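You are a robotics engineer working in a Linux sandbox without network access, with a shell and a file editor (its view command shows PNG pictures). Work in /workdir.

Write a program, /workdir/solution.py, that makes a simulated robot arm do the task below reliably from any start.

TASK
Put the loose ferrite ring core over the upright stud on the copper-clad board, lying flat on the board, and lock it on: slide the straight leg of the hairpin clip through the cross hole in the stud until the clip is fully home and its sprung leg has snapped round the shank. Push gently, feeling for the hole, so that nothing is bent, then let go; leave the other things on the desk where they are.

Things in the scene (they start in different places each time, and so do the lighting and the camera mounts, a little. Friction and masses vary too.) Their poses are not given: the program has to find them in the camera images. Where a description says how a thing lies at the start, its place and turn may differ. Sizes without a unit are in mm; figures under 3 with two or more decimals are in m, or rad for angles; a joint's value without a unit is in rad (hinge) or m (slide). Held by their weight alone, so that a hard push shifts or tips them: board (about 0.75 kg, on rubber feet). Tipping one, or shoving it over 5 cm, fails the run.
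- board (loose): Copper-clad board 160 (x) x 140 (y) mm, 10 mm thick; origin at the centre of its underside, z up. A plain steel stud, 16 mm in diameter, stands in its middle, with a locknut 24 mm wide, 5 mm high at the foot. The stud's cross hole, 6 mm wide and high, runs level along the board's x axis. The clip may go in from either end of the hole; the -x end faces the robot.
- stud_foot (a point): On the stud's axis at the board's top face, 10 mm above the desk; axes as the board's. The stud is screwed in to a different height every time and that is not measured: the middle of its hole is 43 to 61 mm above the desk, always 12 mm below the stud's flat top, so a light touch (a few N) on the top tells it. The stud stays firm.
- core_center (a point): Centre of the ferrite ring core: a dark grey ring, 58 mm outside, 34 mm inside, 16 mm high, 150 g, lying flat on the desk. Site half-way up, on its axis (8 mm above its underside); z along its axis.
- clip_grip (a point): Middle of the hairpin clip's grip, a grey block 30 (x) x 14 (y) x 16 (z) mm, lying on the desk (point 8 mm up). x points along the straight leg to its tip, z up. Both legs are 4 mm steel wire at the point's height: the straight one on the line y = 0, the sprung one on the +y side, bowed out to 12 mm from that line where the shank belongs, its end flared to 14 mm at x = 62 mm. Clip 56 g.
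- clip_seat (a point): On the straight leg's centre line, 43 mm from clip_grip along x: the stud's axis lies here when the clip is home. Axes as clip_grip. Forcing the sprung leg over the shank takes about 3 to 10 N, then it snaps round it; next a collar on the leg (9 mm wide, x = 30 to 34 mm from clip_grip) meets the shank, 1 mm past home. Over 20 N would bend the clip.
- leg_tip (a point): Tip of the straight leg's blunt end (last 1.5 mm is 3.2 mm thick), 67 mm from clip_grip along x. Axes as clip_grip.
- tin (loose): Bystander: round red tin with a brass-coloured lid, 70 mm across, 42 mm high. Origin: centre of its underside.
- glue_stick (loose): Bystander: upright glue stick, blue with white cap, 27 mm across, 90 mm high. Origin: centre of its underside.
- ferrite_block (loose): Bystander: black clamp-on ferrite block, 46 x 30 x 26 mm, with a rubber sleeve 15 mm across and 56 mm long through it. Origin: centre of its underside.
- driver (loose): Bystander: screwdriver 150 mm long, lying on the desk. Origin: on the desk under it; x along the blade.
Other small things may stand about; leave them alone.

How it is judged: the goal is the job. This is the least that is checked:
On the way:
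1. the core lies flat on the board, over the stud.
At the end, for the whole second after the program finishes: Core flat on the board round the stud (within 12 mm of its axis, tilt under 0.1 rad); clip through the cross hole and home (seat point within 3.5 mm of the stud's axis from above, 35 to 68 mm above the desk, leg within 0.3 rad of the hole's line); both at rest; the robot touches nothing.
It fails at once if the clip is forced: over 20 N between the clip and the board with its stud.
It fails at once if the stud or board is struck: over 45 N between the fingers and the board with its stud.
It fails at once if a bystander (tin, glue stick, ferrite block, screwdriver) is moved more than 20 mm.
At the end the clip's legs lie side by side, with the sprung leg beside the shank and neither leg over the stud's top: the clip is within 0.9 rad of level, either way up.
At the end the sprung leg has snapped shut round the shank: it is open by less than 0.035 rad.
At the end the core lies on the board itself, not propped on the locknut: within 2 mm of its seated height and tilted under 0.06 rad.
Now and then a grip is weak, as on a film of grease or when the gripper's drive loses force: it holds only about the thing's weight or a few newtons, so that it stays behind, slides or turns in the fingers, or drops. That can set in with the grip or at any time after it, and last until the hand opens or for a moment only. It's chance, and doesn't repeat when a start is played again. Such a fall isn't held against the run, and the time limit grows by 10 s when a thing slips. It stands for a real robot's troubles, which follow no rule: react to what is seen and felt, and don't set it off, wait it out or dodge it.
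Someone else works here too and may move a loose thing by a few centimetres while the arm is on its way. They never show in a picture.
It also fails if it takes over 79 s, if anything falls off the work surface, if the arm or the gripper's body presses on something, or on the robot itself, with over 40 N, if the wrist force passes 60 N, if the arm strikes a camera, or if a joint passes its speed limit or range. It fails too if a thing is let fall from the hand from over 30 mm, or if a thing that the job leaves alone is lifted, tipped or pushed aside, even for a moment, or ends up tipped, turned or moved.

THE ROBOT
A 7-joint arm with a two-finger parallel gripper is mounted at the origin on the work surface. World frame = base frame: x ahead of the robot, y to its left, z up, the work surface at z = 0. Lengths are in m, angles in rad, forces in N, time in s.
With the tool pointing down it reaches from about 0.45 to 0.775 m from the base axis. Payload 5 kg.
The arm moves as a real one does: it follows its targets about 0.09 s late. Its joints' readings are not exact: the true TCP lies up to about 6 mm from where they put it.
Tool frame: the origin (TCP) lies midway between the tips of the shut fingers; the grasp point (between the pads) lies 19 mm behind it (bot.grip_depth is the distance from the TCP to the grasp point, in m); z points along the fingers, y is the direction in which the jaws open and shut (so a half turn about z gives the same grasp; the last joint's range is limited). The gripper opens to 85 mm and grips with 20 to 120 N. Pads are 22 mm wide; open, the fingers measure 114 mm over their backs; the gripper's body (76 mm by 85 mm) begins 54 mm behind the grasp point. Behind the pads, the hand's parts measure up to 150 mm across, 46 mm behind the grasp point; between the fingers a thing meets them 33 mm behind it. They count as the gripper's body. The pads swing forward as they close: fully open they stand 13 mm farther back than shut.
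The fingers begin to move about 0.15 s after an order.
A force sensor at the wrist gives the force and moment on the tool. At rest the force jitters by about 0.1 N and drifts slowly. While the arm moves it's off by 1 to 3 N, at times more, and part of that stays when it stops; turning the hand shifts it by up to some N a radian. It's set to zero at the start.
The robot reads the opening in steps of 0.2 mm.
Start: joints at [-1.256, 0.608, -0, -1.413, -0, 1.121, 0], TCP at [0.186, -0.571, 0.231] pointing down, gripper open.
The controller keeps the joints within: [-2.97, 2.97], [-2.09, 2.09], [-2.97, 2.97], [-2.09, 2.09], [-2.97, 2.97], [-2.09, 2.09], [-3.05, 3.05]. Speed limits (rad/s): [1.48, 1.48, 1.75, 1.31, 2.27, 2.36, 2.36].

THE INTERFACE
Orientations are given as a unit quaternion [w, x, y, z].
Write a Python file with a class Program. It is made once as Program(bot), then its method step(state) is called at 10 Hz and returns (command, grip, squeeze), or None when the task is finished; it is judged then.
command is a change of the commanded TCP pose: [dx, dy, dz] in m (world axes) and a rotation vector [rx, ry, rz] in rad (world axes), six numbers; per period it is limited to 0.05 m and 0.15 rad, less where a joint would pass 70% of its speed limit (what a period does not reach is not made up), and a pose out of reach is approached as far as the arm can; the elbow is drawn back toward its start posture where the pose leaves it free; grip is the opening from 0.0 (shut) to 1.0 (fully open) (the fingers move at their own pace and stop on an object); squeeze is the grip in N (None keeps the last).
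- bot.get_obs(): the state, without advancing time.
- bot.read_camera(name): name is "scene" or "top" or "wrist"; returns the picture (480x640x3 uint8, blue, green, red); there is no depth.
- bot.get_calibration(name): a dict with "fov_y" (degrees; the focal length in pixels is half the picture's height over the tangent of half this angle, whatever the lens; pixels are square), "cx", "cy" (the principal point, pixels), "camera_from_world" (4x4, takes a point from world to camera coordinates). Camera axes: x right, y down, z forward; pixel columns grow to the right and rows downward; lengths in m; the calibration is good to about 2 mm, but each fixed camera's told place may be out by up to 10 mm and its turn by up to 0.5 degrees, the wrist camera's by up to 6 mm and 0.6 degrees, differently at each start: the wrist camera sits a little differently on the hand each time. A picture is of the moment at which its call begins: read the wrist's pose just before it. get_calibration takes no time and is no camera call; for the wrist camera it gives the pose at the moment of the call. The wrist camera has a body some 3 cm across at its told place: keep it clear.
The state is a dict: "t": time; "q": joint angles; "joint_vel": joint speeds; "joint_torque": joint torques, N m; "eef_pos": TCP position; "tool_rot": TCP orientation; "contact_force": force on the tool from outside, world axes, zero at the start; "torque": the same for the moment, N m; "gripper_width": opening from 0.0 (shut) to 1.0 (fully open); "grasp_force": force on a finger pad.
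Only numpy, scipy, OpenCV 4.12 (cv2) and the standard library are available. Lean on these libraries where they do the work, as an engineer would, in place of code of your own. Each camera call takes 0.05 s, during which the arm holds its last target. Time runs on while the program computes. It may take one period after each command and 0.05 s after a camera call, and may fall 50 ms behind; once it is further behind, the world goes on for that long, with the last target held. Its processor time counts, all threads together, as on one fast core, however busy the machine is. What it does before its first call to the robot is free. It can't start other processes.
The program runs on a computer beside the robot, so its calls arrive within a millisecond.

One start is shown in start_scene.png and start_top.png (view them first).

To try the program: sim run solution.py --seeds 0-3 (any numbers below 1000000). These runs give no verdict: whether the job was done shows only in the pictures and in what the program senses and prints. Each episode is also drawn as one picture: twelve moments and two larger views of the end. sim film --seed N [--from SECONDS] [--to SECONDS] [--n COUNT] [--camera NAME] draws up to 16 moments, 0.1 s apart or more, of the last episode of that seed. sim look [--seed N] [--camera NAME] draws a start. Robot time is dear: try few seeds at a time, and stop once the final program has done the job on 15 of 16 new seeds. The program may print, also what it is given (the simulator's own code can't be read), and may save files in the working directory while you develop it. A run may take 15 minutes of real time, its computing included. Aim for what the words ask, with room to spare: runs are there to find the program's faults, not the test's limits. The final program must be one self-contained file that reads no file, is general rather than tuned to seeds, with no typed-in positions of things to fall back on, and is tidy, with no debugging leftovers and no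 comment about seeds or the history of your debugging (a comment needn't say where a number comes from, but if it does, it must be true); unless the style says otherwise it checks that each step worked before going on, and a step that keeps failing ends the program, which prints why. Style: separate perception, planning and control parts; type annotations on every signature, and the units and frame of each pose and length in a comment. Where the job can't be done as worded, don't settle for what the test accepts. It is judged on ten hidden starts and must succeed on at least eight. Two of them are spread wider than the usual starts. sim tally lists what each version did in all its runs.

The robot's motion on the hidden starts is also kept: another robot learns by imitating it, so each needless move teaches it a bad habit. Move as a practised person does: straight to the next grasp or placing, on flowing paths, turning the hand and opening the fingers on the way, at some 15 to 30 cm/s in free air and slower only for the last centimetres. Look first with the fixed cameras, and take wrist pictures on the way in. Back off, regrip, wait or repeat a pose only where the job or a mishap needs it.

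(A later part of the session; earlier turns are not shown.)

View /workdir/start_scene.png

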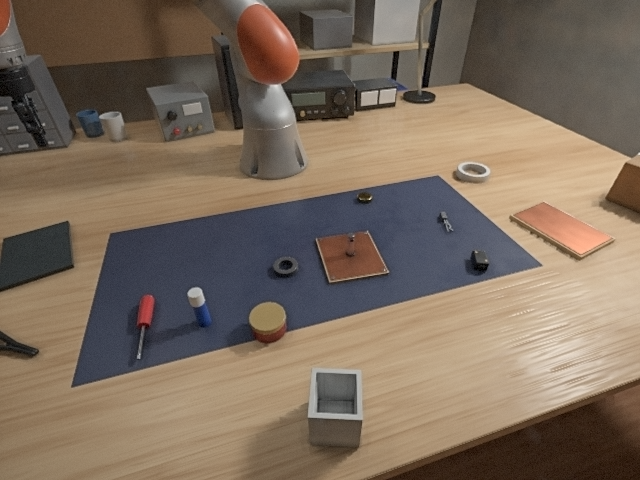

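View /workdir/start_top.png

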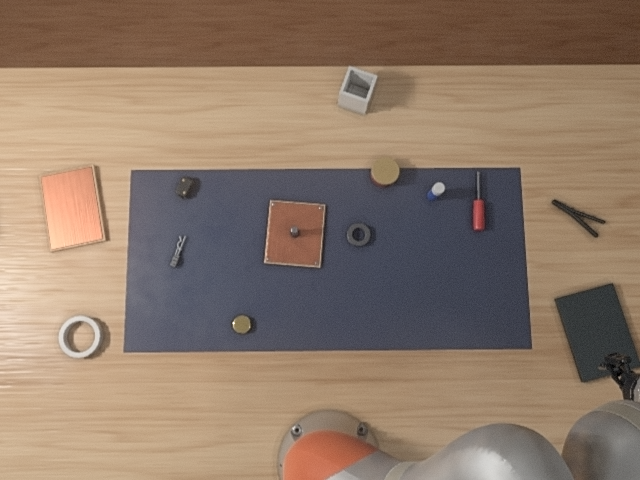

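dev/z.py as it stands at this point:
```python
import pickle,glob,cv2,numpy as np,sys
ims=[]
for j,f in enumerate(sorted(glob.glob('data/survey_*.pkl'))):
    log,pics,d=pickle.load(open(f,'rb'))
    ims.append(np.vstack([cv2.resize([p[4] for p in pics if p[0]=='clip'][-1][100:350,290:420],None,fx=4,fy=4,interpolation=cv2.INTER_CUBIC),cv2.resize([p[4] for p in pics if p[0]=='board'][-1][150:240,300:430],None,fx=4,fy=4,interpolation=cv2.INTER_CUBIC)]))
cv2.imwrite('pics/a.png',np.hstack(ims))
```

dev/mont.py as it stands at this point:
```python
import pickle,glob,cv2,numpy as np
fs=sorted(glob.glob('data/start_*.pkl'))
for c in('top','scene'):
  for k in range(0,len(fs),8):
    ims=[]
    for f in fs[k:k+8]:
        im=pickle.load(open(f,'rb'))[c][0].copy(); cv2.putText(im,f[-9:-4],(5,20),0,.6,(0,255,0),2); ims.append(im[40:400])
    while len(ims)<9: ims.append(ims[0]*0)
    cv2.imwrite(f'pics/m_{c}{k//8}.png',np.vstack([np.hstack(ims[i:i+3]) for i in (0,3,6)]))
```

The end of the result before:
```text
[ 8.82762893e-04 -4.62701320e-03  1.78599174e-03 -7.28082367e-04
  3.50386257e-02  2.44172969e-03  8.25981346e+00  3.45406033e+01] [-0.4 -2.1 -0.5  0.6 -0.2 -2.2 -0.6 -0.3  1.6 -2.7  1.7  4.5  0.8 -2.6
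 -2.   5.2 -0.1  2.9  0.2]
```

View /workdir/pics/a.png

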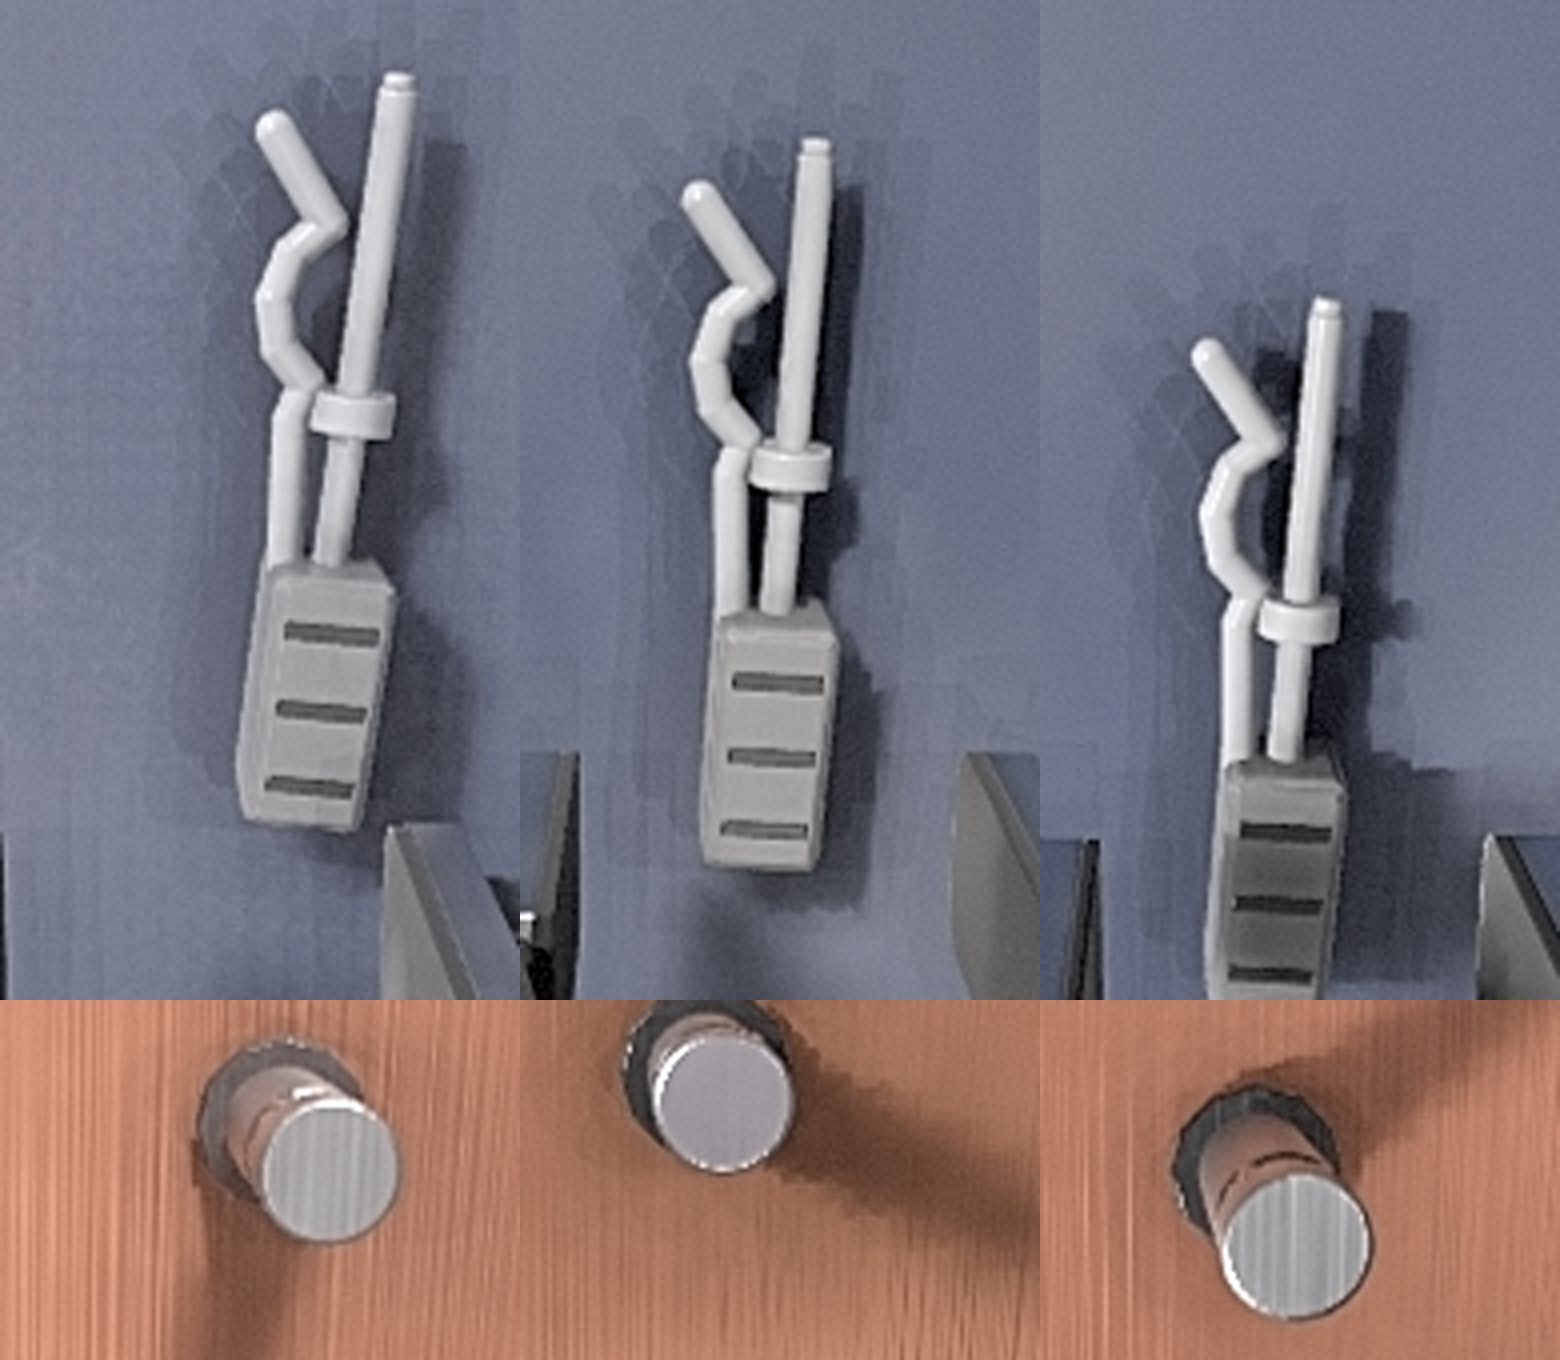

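```bash
cd /workdir; mkdir -p src; cat > src/a_head.py <<'E'
"""Put a ferrite ring core over a stud and lock it on with a hairpin clip.

Units are m, rad, N and s unless a comment says px. A pose is a 4x4 matrix from a thing's own
frame to the world frame (the robot's base frame, as its joint readings give it) unless a comment
names another frame. The file has four parts: perception, planning, control, and the task itself.
"""
from __future__ import annotations

from dataclasses import dataclass
from typing import Any, Callable, Generator, Optional, Sequence

import cv2
import numpy as np
from scipy.interpolate import BPoly
from scipy.optimize import least_squares
from scipy.spatial.transform import Rotation

cv2.setNumThreads(1)

Array = np.ndarray
MM = 0.001
UP = np.array([0.0, 0.0, 1.0])

# Sizes of the things (m), each in its own frame.
BOARD_HALF = (80 * MM, 70 * MM)
BOARD_TOP = 10 * MM                      # above the desk
STUD_RADIUS = 8 * MM
STUD_TOP_RANGE = (55 * MM, 73 * MM)      # above the desk
HOLE_BELOW_TOP = 12 * MM
CORE_RADII = (29 * MM, 17 * MM)
HALF_HEIGHT = 8 * MM                     # of the core and of the clip's grip block
BLOCK_HALF = (15 * MM, 7 * MM)
WIRE_RADIUS = 2 * MM
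SEAT_X = 43 * MM
TIP_X = 67 * MM
SPRUNG_LEG = MM * np.array([(15, 5.5), (34.5, 7.0), (38.5, 10.6), (43, 11.7), (48, 10.2), (52, 5), (62, 14)])

# The hand (m, tool frame).
FULL_OPENING = 85 * MM
PAD_HALF_WIDTH = 11 * MM
PAD_THICKNESS = 7.8 * MM


def make_pose(position: Sequence[float], yaw: float = 0.0, roll: float = 0.0) -> Array:
    """Pose at `position` (m), rolled about its own x axis and yawed about the vertical (rad)."""
    pose = np.eye(4)
    pose[:3, :3] = Rotation.from_euler("xz", [roll, yaw]).as_matrix()
    pose[:3, 3] = position
    return pose


def transform(pose: Array, points: Any) -> Array:
    """Points (m) given in the pose's own frame, in its parent frame."""
    return np.asarray(points, float) @ pose[:3, :3].T + pose[:3, 3]


def shifted(pose: Array, shift: Any) -> Array:
    """The pose moved by `shift` (m, parent axes)."""
    moved = pose.copy()
    moved[:3, 3] += shift
    return moved


def yaw_of(pose: Array) -> float:
    """Heading (rad) of the pose's x axis about the parent's z axis."""
    return float(np.arctan2(pose[1, 0], pose[0, 0]))


def tilt_of(pose: Array) -> float:
    """Angle (rad) between the pose's z axis and the parent's, either way up."""
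    return float(np.arccos(min(1.0, abs(pose[2, 2]))))


def wrap(angle: float) -> float:
    """The same angle (rad) within half a turn of zero."""
    return (angle + np.pi) % (2 * np.pi) - np.pi


def unit(vectors: Array) -> Array:
    """Vectors scaled to length one along the last axis."""
    return vectors / np.maximum(np.linalg.norm(vectors, axis=-1, keepdims=True), 1e-12)


def tool_pose(state: dict[str, Any]) -> Array:
    """Pose of the TCP (m, world frame) in a robot state."""
    pose = make_pose(state["eef_pos"])
    pose[:3, :3] = Rotation.from_quat(state["tool_rot"], scalar_first=True).as_matrix()
    return pose


def pad_setback(opening: float) -> float:
    """How far (m) the fingertips stand behind the TCP at a given opening (m)."""
    return float(np.interp(opening, MM * np.array([0, 14, 30, 45, 58, 72, 85]),
                           MM * np.array([0, 0, 0.8, 2.6, 5.0, 8.6, 13.0])))


E
cat > src/b_vision.py <<'E'
# ======================================================================================
# Perception
# ======================================================================================

# An outline takes the camera's position (m, the thing's frame) and gives the edges to be seen
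# from there: rows of a point (m) followed by its tangent, in the thing's frame.
Outline = Callable[[Array], Array]


def line_edge(start: Any, end: Any, spacing: float) -> Array:
    """Edge rows along a straight line, about `spacing` apart (m, the thing's frame)."""
    start, end = np.asarray(start, float), np.asarray(end, float)
    count = max(2, round(np.linalg.norm(end - start) / spacing))
    points = start + np.outer((np.arange(count) + 0.5) / count, end - start)
    return np.hstack([points, np.tile(unit(end - start), (count, 1))])


def circle_edge(radius: float, height: float, count: int) -> Array:
    """Edge rows round a circle about the z axis (m, the thing's frame)."""
    angle = np.linspace(0, 2 * np.pi, count, endpoint=False)
    cos, sin = np.cos(angle), np.sin(angle)
    return np.c_[radius * cos, radius * sin, np.full(count, height), -sin, cos, np.zeros(count)]


def wire_edges(start: Any, end: Any, radius: float, eye: Array) -> Array:
    """Both sides of a round wire as seen from `eye` (m, the thing's frame)."""
    axis = line_edge(start, end, 1.5 * MM)
    side = np.pad(radius * unit(np.cross(axis[:, 3:], axis[:, :3] - eye)), ((0, 0), (0, 3)))
    return np.vstack([axis + side, axis - side])


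def pads_outline(eye: Array) -> Array:
    """The ends of the fully open pads (m, tool frame)."""
    tip, front, inner = -pad_setback(FULL_OPENING), PAD_HALF_WIDTH, FULL_OPENING / 2
    outer, corner = inner + PAD_THICKNESS, 2 * MM
    edges = []
    for s in (-1, 1):
        edges += [line_edge((front, s * (inner + corner), tip), (front, s * (outer - MM), tip), 0.5 * MM),
                  line_edge((front - 2 * corner, s * inner, tip), (2 * corner - front, s * inner, tip), MM),
                  line_edge((-front, s * inner, tip - 2 * corner), (-front, s * inner, tip - 14 * MM), MM),
                  line_edge((front, s * outer, tip - MM), (front, s * outer, tip - 10 * MM), MM)]
    return np.vstack(edges)


def core_outline(eye: Array) -> Array:
    """The rims of the core's upper face (m, core_center frame)."""
    return np.vstack([circle_edge(CORE_RADII[0], HALF_HEIGHT, 72), circle_edge(CORE_RADII[1], HALF_HEIGHT, 48)])


def stud_outline(eye: Array) -> Array:
    """The rim of the stud's top (m, from the middle of that top)."""
    return circle_edge(STUD_RADIUS, 0.0, 60)


def board_outline(eye: Array) -> Array:
    """The rim of the board's upper face (m, board frame)."""
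    corners = np.array([(1, 1, 1), (-1, 1, 1), (-1, -1, 1), (1, -1, 1)]) * (*BOARD_HALF, BOARD_TOP)
    return np.vstack([line_edge(corners[i - 1], corners[i], 4 * MM) for i in range(4)])


def clip_outline(eye: Array) -> Array:
    """Legs, collar and grip block of the clip (m, clip_grip frame)."""
    length, width = BLOCK_HALF
    top = np.copysign(HALF_HEIGHT, eye[2])
    edges = [wire_edges((18 * MM, 0, 0), (29 * MM, 0, 0), WIRE_RADIUS, eye),
             wire_edges((35 * MM, 0, 0), (TIP_X - 2 * MM, 0, 0), WIRE_RADIUS, eye),
             wire_edges((30.5 * MM, 0, 0), (33.5 * MM, 0, 0), 4.5 * MM, eye),
             line_edge((TIP_X, -MM, 0), (TIP_X, MM, 0), 0.7 * MM),
             line_edge((-length, MM - width, top), (-length, width - MM, top), 1.5 * MM)]
    bends = np.pad(SPRUNG_LEG, ((0, 0), (0, 1)))
    edges += [wire_edges(a, b, WIRE_RADIUS, eye) for a, b in zip(bends, bends[1:])]
    for y in (-width, width):
        z = -top if eye[1] / y > 1 else top
        edges.append(line_edge((2 * MM - length, y, z), (length - 2 * MM, y, z), 1.5 * MM))
    return np.vstack(edges)


@dataclass
class Sighting:
    """A thing found in a picture."""
    pose: Array      # m, in the frame of the view that saw it
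    quality: float   # 0 to 1: how well its outline matched


class View:
    """One picture, with the camera's place in some frame (the view's frame)."""

    def __init__(self, picture: Array, intrinsics: Array, camera_from_frame: Array,
                 hidden: Optional[Array] = None) -> None:
        self.picture = picture
        self.intrinsics = intrinsics                                  # px
        self.projection = intrinsics @ camera_from_frame[:3]          # m, view's frame -> px
        self.eye = np.linalg.inv(camera_from_frame)[:3, 3]            # m, view's frame
        self.hidden = np.zeros(picture.shape[:2], np.uint8) if hidden is None else hidden
        self.smooth = cv2.GaussianBlur(picture.astype(np.float32), (0, 0), 0.8)

    def project(self, points: Array) -> Array:
        """Picture positions (px) of points (m, view's frame)."""
        rays = points @ self.projection[:, :3].T + self.projection[:, 3]
        return rays[..., :2] / np.maximum(rays[..., 2:], 1e-3)

    def sees(self, pixels: Array) -> Array:
        """Which picture positions (px) are in the picture and not behind the hand."""
        column, row = np.rint(pixels).astype(int).T
        height, width = self.hidden.shape
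        inside = (column > 3) & (column < width - 4) & (row > 3) & (row < height - 4)
        return inside & (self.hidden[row.clip(0, height - 1), column.clip(0, width - 1)] == 0)

    def edges(self, outline: Outline, pose: Array) -> tuple[Array, Array]:
        """Points (m) and tangents of an outline at a pose, both in the view's frame."""
        rows = outline(transform(np.linalg.inv(pose), self.eye))
        return transform(pose, rows[:, :3]), rows[:, 3:] @ pose[:3, :3].T

    def share_seen(self, outline: Outline, pose: Array) -> float:
        """Share of an outline at a pose (view's frame) that this picture can show."""
        return float(self.sees(self.project(self.edges(outline, pose)[0])).mean())

    def plan(self, corner: Array, size: tuple[int, int], cell: float) -> Array:
        """The picture redrawn square-on to the level plane through `corner` (m, view's frame).

        Columns run along x and rows along y, `cell` (m) apart; `size` is columns and rows.
        """
        grid = np.array([[cell, 0, corner[0]], [0, cell, corner[1]], [0, 0, corner[2]], [0, 0, 1]])
        shrink = cell * self.intrinsics[0, 0] / abs(self.eye[2] - corner[2])
        source = cv2.GaussianBlur(self.picture, (0, 0), max(0.3, 0.45 * shrink))
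        return cv2.warpPerspective(source, self.projection @ grid, size, borderMode=cv2.BORDER_REPLICATE,
                                   flags=cv2.INTER_LINEAR | cv2.WARP_INVERSE_MAP).astype(np.float32)


def edge_directions(plan: Array) -> Array:
    """Doubled-angle edge direction of each cell: length near one on an edge, whichever side is lighter."""
    gx = cv2.Sobel(plan, cv2.CV_32F, 1, 0, scale=1 / 8)
    gy = cv2.Sobel(plan, cv2.CV_32F, 0, 1, scale=1 / 8)
    xx, yy, xy = (cv2.transform(product, np.ones((1, 3))) for product in (gx * gx, gy * gy, gx * gy))
    noise_floor = 60.0
    return cv2.GaussianBlur(np.dstack([xx - yy, 2 * xy]) / (xx + yy + noise_floor)[..., None], (0, 0), 0.7)


def search(view: View, outline: Outline, guesses: Sequence[Array], radius: float, cell: float,
           count: int = 1) -> list[Sighting]:
    """Slide each guessed pose (view's frame) up to `radius` (m) along x and y, in steps of `cell` (m).

    The guesses share one place. Gives the best matches of `count` separate places.
    """
    shapes = [view.edges(outline, guess) for guess in guesses]
    centre = np.append(guesses[0][:2, 3], np.median(shapes[0][0][:, 2]))
    flat = [(view.eye + (points - view.eye) * (centre[2] - view.eye[2]) / (points[:, 2:] - view.eye[2]) - centre)
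            [:, :2] / cell for points, _ in shapes]
    half, span = int(max(np.abs(cells).max() for cells in flat)) + 2, int(radius / cell)
    side = 2 * (half + span) + 1
    field = edge_directions(view.plan(centre - (half + span) * cell * np.array([1, 1, 0]), (side, side), cell))
    scores = []
    for cells, (points, tangents) in zip(flat, shapes):
        along = tangents - (points - view.eye) * tangents[:, 2:] / (points[:, 2:] - view.eye[2])
        angle = 2 * np.arctan2(along[:, 1], along[:, 0])
        template = np.zeros((2 * half + 1, 2 * half + 1, 2), np.float32)
        column, row = np.rint(cells + half).astype(int).T
        np.add.at(template, (row, column), -np.c_[np.cos(angle), np.sin(angle)] / len(angle))
        scores.append(cv2.matchTemplate(field, template, cv2.TM_CCORR))
    best, which = np.max(scores, axis=0), np.argmax(scores, axis=0)
    found = []
    for _ in range(count):
        _, score, _, (column, row) = cv2.minMaxLoc(best)
        shift = cell * np.array([column - span, row - span, 0])
        found.append(Sighting(shifted(guesses[which[row, column]], shift), score))
        cv2.circle(best, (column, row), max(2, half // 3), -1.0, -1)
    return found


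def nearest_edges(view: View, pixels: Array, normals: Array, reach: float) -> tuple[Array, Array]:
    """Distance (px) along each normal to the best edge within `reach` (px), and whether there is one."""
    steps = np.arange(-reach - 1, reach + 1.01, 0.5)
    where = (pixels[:, None] + steps[:, None] * normals[:, None]).astype(np.float32)
    profile = cv2.remap(view.smooth, where, None, cv2.INTER_CUBIC, borderMode=cv2.BORDER_REPLICATE)
    slope, steps = np.linalg.norm(profile[:, 2:] - profile[:, :-2], axis=2), steps[1:-1]
    before, middle, after = slope[:, :-2], slope[:, 1:-1], slope[:, 2:]
    peaks = np.where((middle >= before) & (middle > after), middle, 0.0)
    pick = np.arange(len(pixels)), np.argmax(peaks * np.exp(-(steps[1:-1] / reach) ** 2), axis=1)
    bend = np.minimum(before[pick] - 2 * middle[pick] + after[pick], -1e-6)
    least_slope = 5.0
    return steps[1:-1][pick[1]] + 0.25 * (before[pick] - after[pick]) / bend, peaks[pick] > least_slope


def nudged(pose: Array, change: Array) -> Array:
    """The pose moved (m) and turned about its own origin (rotation vector, rad), in its parent's axes."""
    moved = shifted(pose, change[:3])
    moved[:3, :3] = Rotation.from_rotvec(change[3:]).as_matrix() @ pose[:3, :3]
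    return moved


def fit(view: View, outline: Outline, guess: Array, spread: Sequence[float],
        reaches: Sequence[float] = (4, 2.5, 1.5)) -> Sighting:
    """Refine a pose (view's frame) on the picture's edges, looking `reaches` (px) either side in turn.

    `spread` is how far the guess may be out: along x, y, z (m) and about them (rad).
    """
    scale, change, quality = np.asarray(spread, float), np.zeros(6), 0.0
    for reach in reaches:
        pose = nudged(guess, change * scale)
        points, tangents = view.edges(outline, pose)
        seen = view.sees(view.project(points))
        if seen.mean() < 0.25:
            return Sighting(guess, 0.0)
        points, tangents = points[seen], tangents[seen]
        pixels = view.project(points)
        normals = unit(view.project(points + 0.1 * MM * tangents) - pixels)[:, ::-1] * (1, -1)
        offsets, found = nearest_edges(view, pixels, normals, reach)
        per_metre = np.stack([((view.project(points + 0.1 * MM * axis) - pixels) * normals).sum(1)
                              for axis in np.eye(3)], axis=1) / (0.1 * MM)
        slopes = (np.hstack([per_metre, np.cross(points - pose[:3, 3], per_metre)]) * scale)[found]
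        prior_weight = 0.4
        matrix = np.vstack([slopes, prior_weight * np.eye(6)])
        wanted = np.append(offsets[found], -prior_weight * change)
        result = least_squares(lambda step: matrix @ step - wanted, np.zeros(6), jac=lambda step: matrix.copy(),
                               loss="cauchy", f_scale=0.3 * reach, max_nfev=12)
        change += result.x
        quality = float((np.abs(result.fun[:-6]) < 0.8).sum() / len(points))
    return Sighting(nudged(guess, change * scale), quality)


def intrinsics_of(calibration: dict[str, Any], picture: Array) -> Array:
    """The camera matrix (px)."""
    focal = picture.shape[0] / 2 / np.tan(np.radians(calibration["fov_y"]) / 2)
    return np.array([[focal, 0, calibration["cx"]], [0, focal, calibration["cy"]], [0, 0, 1]])


E
cat > dev/u.py <<'E'
import pickle,glob,sys,time,types
exec(''.join(open(f).read() for f in sorted(glob.glob('/workdir/src/[a-c]*.py'))))
def draw(view,outline,pose,k=4,pad=20,im=None):
    p=view.project(view.edges(outline,pose)[0]); lo=np.maximum(p.min(0)-pad,0).astype(int); hi=np.minimum(p.max(0)+pad,[640,480]).astype(int)
    if (hi-lo).min()<5: return np.zeros((10,10,3),'u1')
    im=cv2.resize(view.picture[lo[1]:hi[1],lo[0]:hi[0]],None,fx=k,fy=k,interpolation=cv2.INTER_CUBIC)
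    for q,s in zip(p,view.sees(p)): cv2.circle(im,tuple(np.rint(((q-lo+.5)*k-.5)).astype(int).tolist()),1,(0,255,0) if s else (0,0,255),-1)
    return im
def sheet(ims,cols,path='pics/a.png'):
    h=max(i.shape[0] for i in ims);w=max(i.shape[1] for i in ims);rows=-(-len(ims)//cols)
    S=np.zeros((rows*h,cols*w,3),'u1')
    for n,i in enumerate(ims): S[n//cols*h:n//cols*h+i.shape[0],n%cols*w:n%cols*w+i.shape[1]]=i
    cv2.imwrite(path,S)
np.set_printoptions(suppress=True,linewidth=200,precision=2)
def desc(P): return np.r_[P[:3,3]*1e3,np.degrees(Rotation.from_matrix(P[:3,:3]).as_euler('xyz'))].round(2)
E
cat > dev/t1.py <<'E'
exec(open('dev/u.py').read())
ims=[];A=[]
for f in sorted(glob.glob('data/start_*')):
    d=pickle.load(open(f,'rb'));im,cal=d['wrist'];v=View(im,intrinsics_of(cal,im),cal['camera_from_world']@tool_pose(d['obs']))
    t=time.time();s=search(v,pads_outline,[make_pose([0,0,z*MM]) for z in (0,-3,3,-6,6)],12*MM,.5*MM)[0];t1=time.time()
    g=fit(v,pads_outline,s.pose,[3*MM]*3+[.003,.003,.006]);print(f,round(s.quality,2),round(g.quality,2),desc(g.pose),round(t1-t,3),round(time.time()-t1,3));A.append(desc(g.pose))
    ims.append(draw(v,pads_outline,g.pose,3,10))
print(np.mean(A,0),np.std(A,0))
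sheet(ims[:12],2)
E
python3 dev/t1.py
```

View /workdir/pics/a.png

```text
data/start_01380.pkl 0.75 0.95 [-1.47  4.26 -3.24  0.19 -0.03  0.1 ] 0.038 0.008
data/start_02062.pkl 0.66 0.86 [-3.63 -2.86 -1.56  0.13 -0.05 -0.2 ] 0.03 0.006
data/start_02958.pkl 0.68 0.99 [ 2.76  2.65  2.01  0.97 -0.06  0.57] 0.029 0.006
data/start_17646.pkl 0.69 0.95 [-3.92  2.58 -1.73  1.36 -0.05  0.5 ] 0.029 0.006
data/start_18104.pkl 0.77 0.98 [-5.84  2.09 -0.07  0.72 -0.06  0.7 ] 0.028 0.006
data/start_18205.pkl 0.74 0.98 [-1.36  3.65 -2.22  0.84 -0.03  0.36] 0.028 0.006
data/start_20446.pkl 0.7 1.0 [-6.16  2.91  1.15  1.03 -0.04  0.68] 0.029 0.006
data/start_23205.pkl 0.68 0.99 [-0.19  1.19  3.99  1.7  -0.05  0.33] 0.027 0.006
data/start_28308.pkl 0.66 0.98 [-4.46  2.97 -2.57  2.28 -0.08  0.67] 0.035 0.01
data/start_33876.pkl 0.67 0.94 [ 0.71  0.81 -4.47  1.56 -0.03  0.71] 0.037 0.01
data/start_38521.pkl 0.72 1.0 [-1.43 -0.49 -2.08  1.45 -0.06  0.3 ] 0.044 0.011
data/start_41505.pkl 0.73 0.95 [-4.93 -2.6   2.33  1.21 -0.02  0.24] 0.045 0.01
data/start_44850.pkl 0.67 1.0 [-1.37  3.   -5.2   1.67 -0.06  0.52] 0.034 0.006
data/start_47557.pkl 0.67 0.85 [-2.86 -0.8  -1.96  0.3  -0.04  0.47] 0.029 0.013
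data/start_61609.pkl 0.73 0.99 [-0.89  1.31 -3.18  1.69 -0.08  0.55] 0.046 0.012
data/start_68183.pkl 0.69 0.91 [-0.41 -4.17 -4.31  0.1  -0.08 -0.02] 0.06 0.009
[-2.22  1.03 -1.44  1.08 -0.05  0.41] [2.39 2.45 2.56 0.64 0.02 0.26]
```

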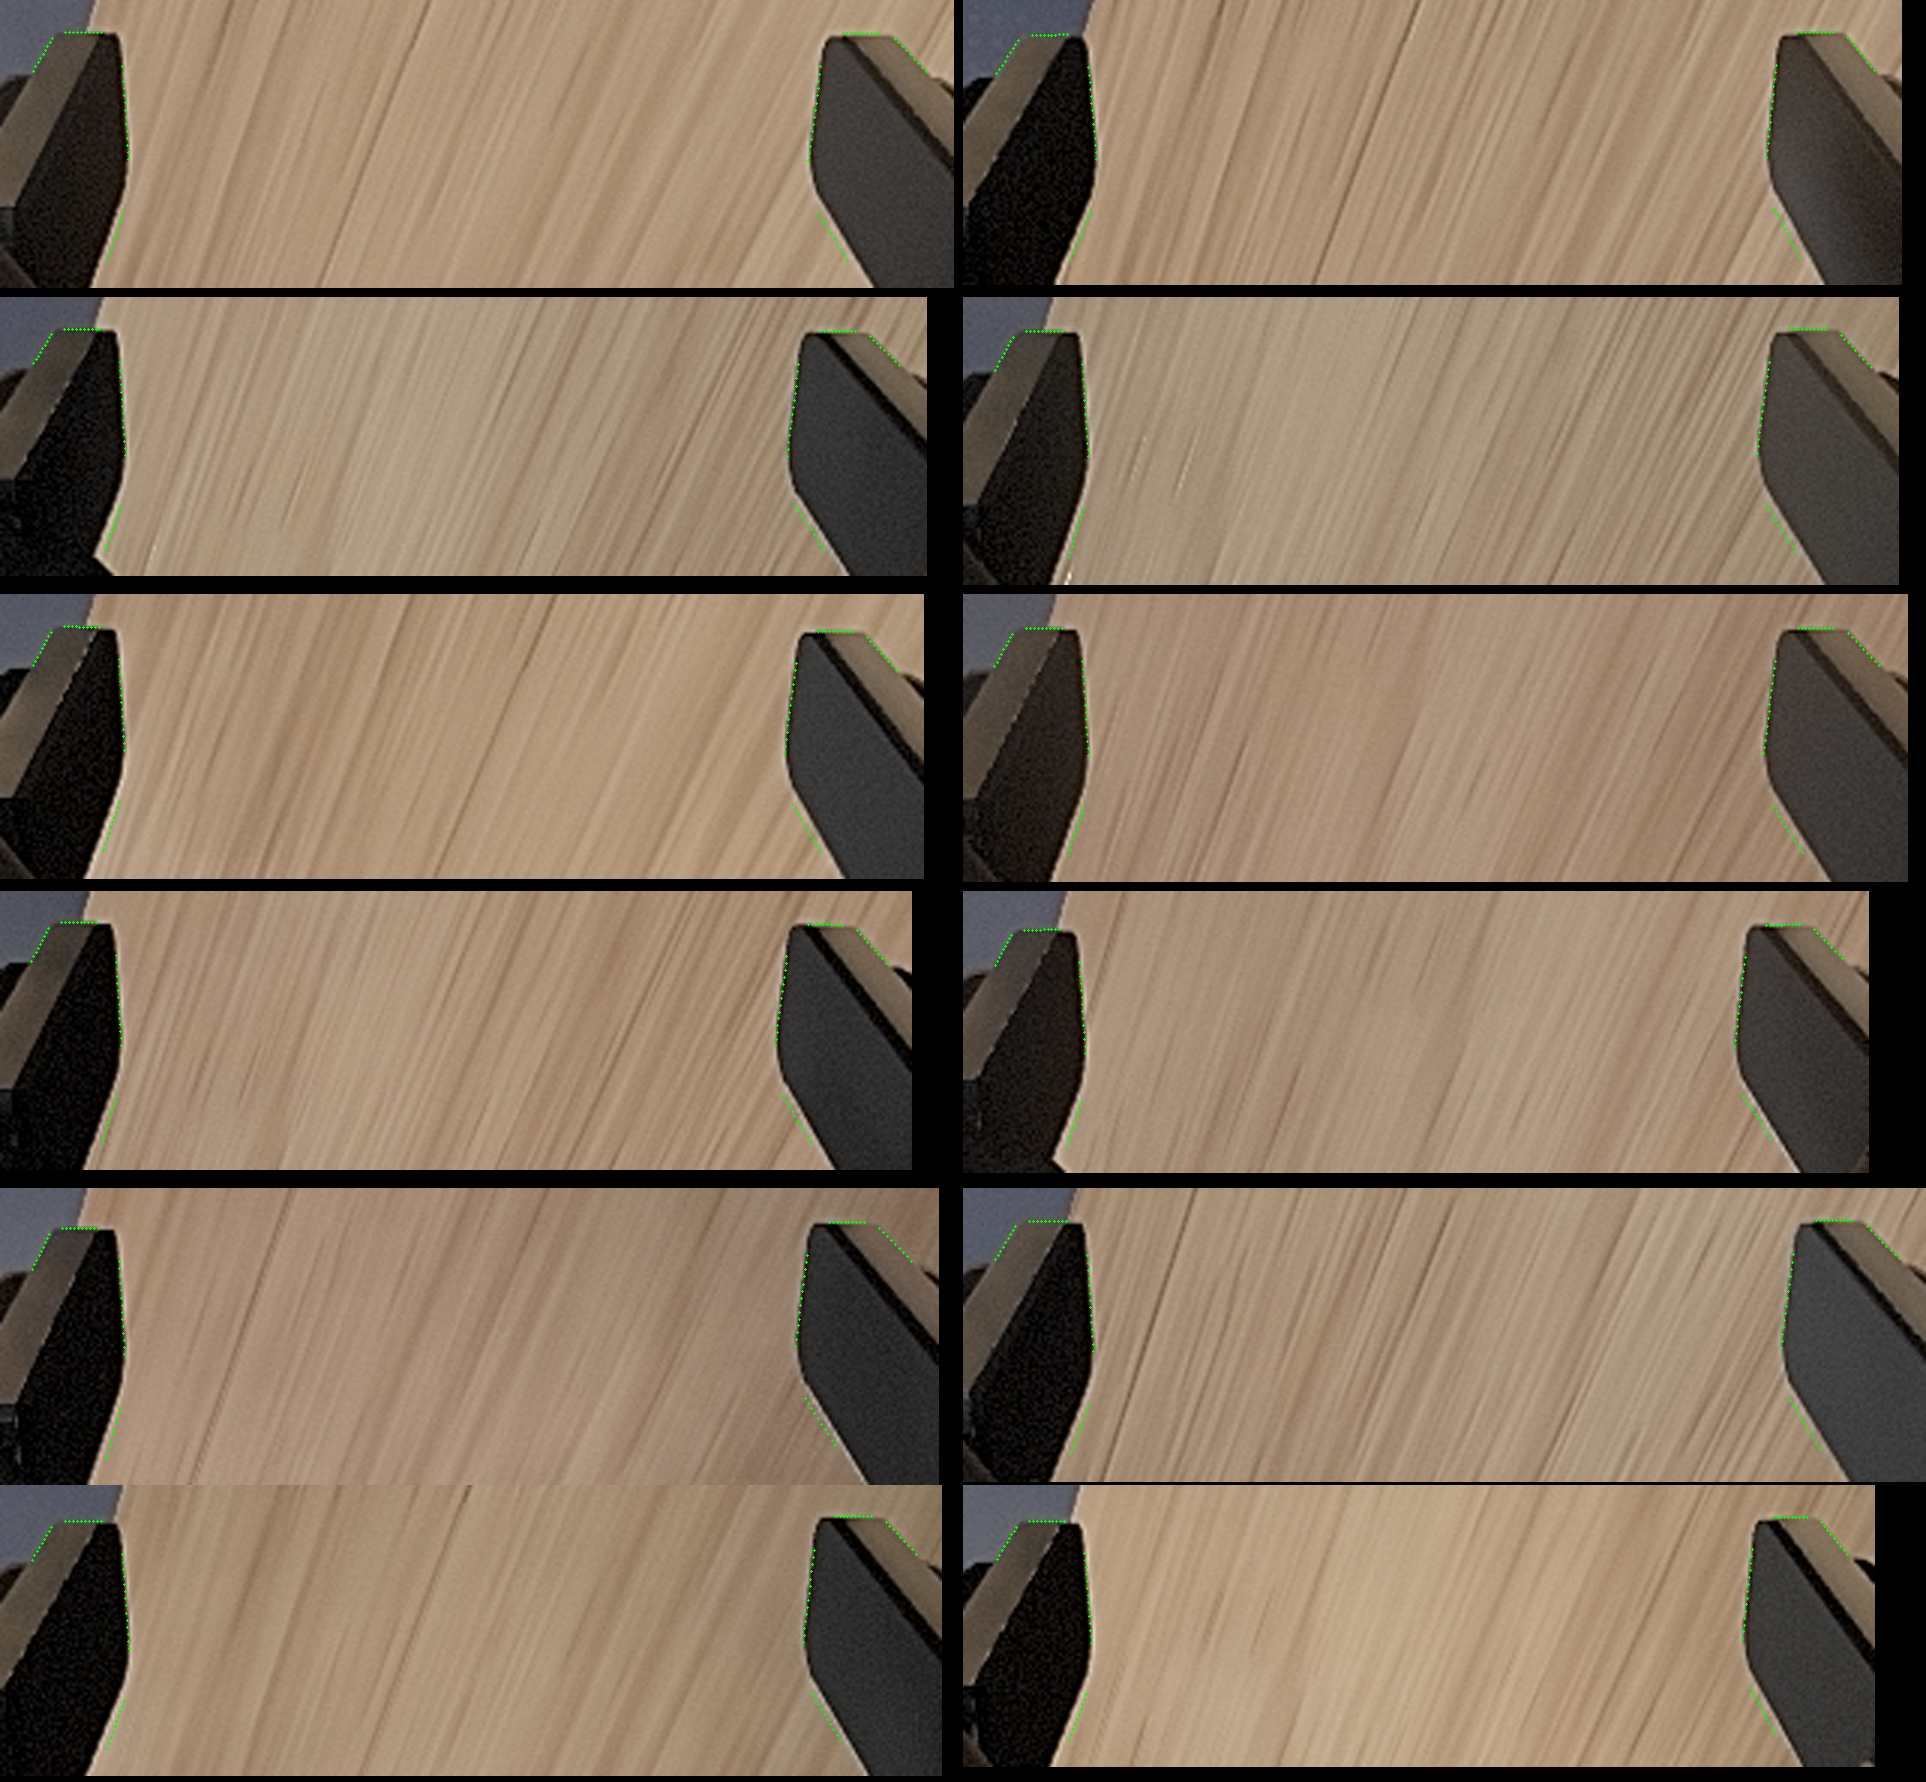

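```bash
cd /workdir; cat > dev/t2.py <<'E'
exec(open('dev/u.py').read())
V=[]
for f in sorted(glob.glob('data/start_*')):
    d=pickle.load(open(f,'rb'));im,cal=d['wrist'];v=View(im,intrinsics_of(cal,im),cal['camera_from_world']@tool_pose(d['obs']))
    s=search(v,pads_outline,[make_pose([0,0,z*MM]) for z in (0,-3,3,-6,6)],12*MM,.5*MM)[0];V.append((v,s.pose))
def mk(back,th):
    def o(eye):
        tip,front,inner=-13*MM,11*MM,42.5*MM;outer=inner+th*MM;E=[]
        for s in(-1,1):
            E+=[line_edge((front,s*(inner+2*MM),tip),(front,s*(outer-MM),tip),.5*MM),line_edge((7*MM,s*inner,tip),(-6*MM,s*inner,tip),MM),
                line_edge((-back*MM,s*inner,tip-5*MM),(-back*MM,s*inner,tip-20*MM),MM),line_edge((front,s*outer,tip-MM),(front,s*outer,tip-8*MM),MM)]
        o.n=[len(e) for e in E];return np.vstack(E)
    return o
for back,th in((9,7.8),(8.5,7.8),(9,7.5),(9.5,7.5),(9.5,7.2),(10,7.5)):
    o=mk(back,th);A=[];Rr=[]
    for v,p in V:
        g=fit(v,o,p,[3*MM]*3+[1e-4,1e-4,.006]);A.append(desc(g.pose))
        P,T=v.edges(o,g.pose);px=v.project(P);n=unit(v.project(P+1e-4*T)-px)[:,::-1]*(1,-1);off,_=nearest_edges(v,px,n,2.5)
        Rr.append([np.median(x) for x in np.split(off,np.cumsum(o.n)[:-1])])
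    print(back,th,np.mean(A,0),np.std(A,0),np.mean(Rr,0),np.std(Rr,0))
E
python3 dev/t2.py
```

```text
9 7.8 [-2.28  1.02 -1.25  0.    0.   -0.13] [2.37 2.43 2.55 0.   0.   0.31] [-0.   -0.   -0.13  0.52 -0.35 -0.29  0.16  0.41] [0.05 0.06 0.08 0.26 0.25 0.07 0.09 0.24]
8.5 7.8 [-2.54  1.02 -0.98  0.    0.   -0.09] [2.37 2.44 2.56 0.   0.   0.29] [-0.21 -0.19  0.15  0.12  0.03 -0.01 -0.13  0.94] [0.12 0.09 0.09 0.19 0.09 0.08 0.1  0.27]
9 7.5 [-2.22  1.   -1.27  0.    0.   -0.15] [2.36 2.43 2.54 0.   0.   0.33] [ 0.06  0.08 -0.04 -0.07 -0.5  -0.24  0.11  0.93] [0.05 0.07 0.07 0.19 0.33 0.05 0.04 0.31]
9.5 7.5 [-1.94  0.95 -1.27  0.    0.   -0.42] [2.38 2.44 2.56 0.   0.   0.31] [ 0.21  0.22 -0.49  0.24 -1.77 -0.11  0.13  0.11] [0.09 0.09 0.11 0.2  0.3  0.05 0.12 0.17]
9.5 7.2 [-1.75  0.89 -1.31  0.    0.   -0.45] [2.35 2.4  2.53 0.   0.   0.33] [ 0.59  0.39 -0.16 -0.08 -2.07 -0.02 -0.06  0.46] [0.41 0.2  0.09 0.14 0.56 0.06 0.08 0.24]
10 7.5 [-1.86  0.96 -1.18  0.    0.   -0.62] [2.4  2.43 2.56 0.   0.   0.28] [ 0.12  0.12 -1.23  0.14 -0.69 -0.05  0.42 -0.34] [0.08 0.08 0.18 0.18 1.01 0.08 0.49 0.33]
```

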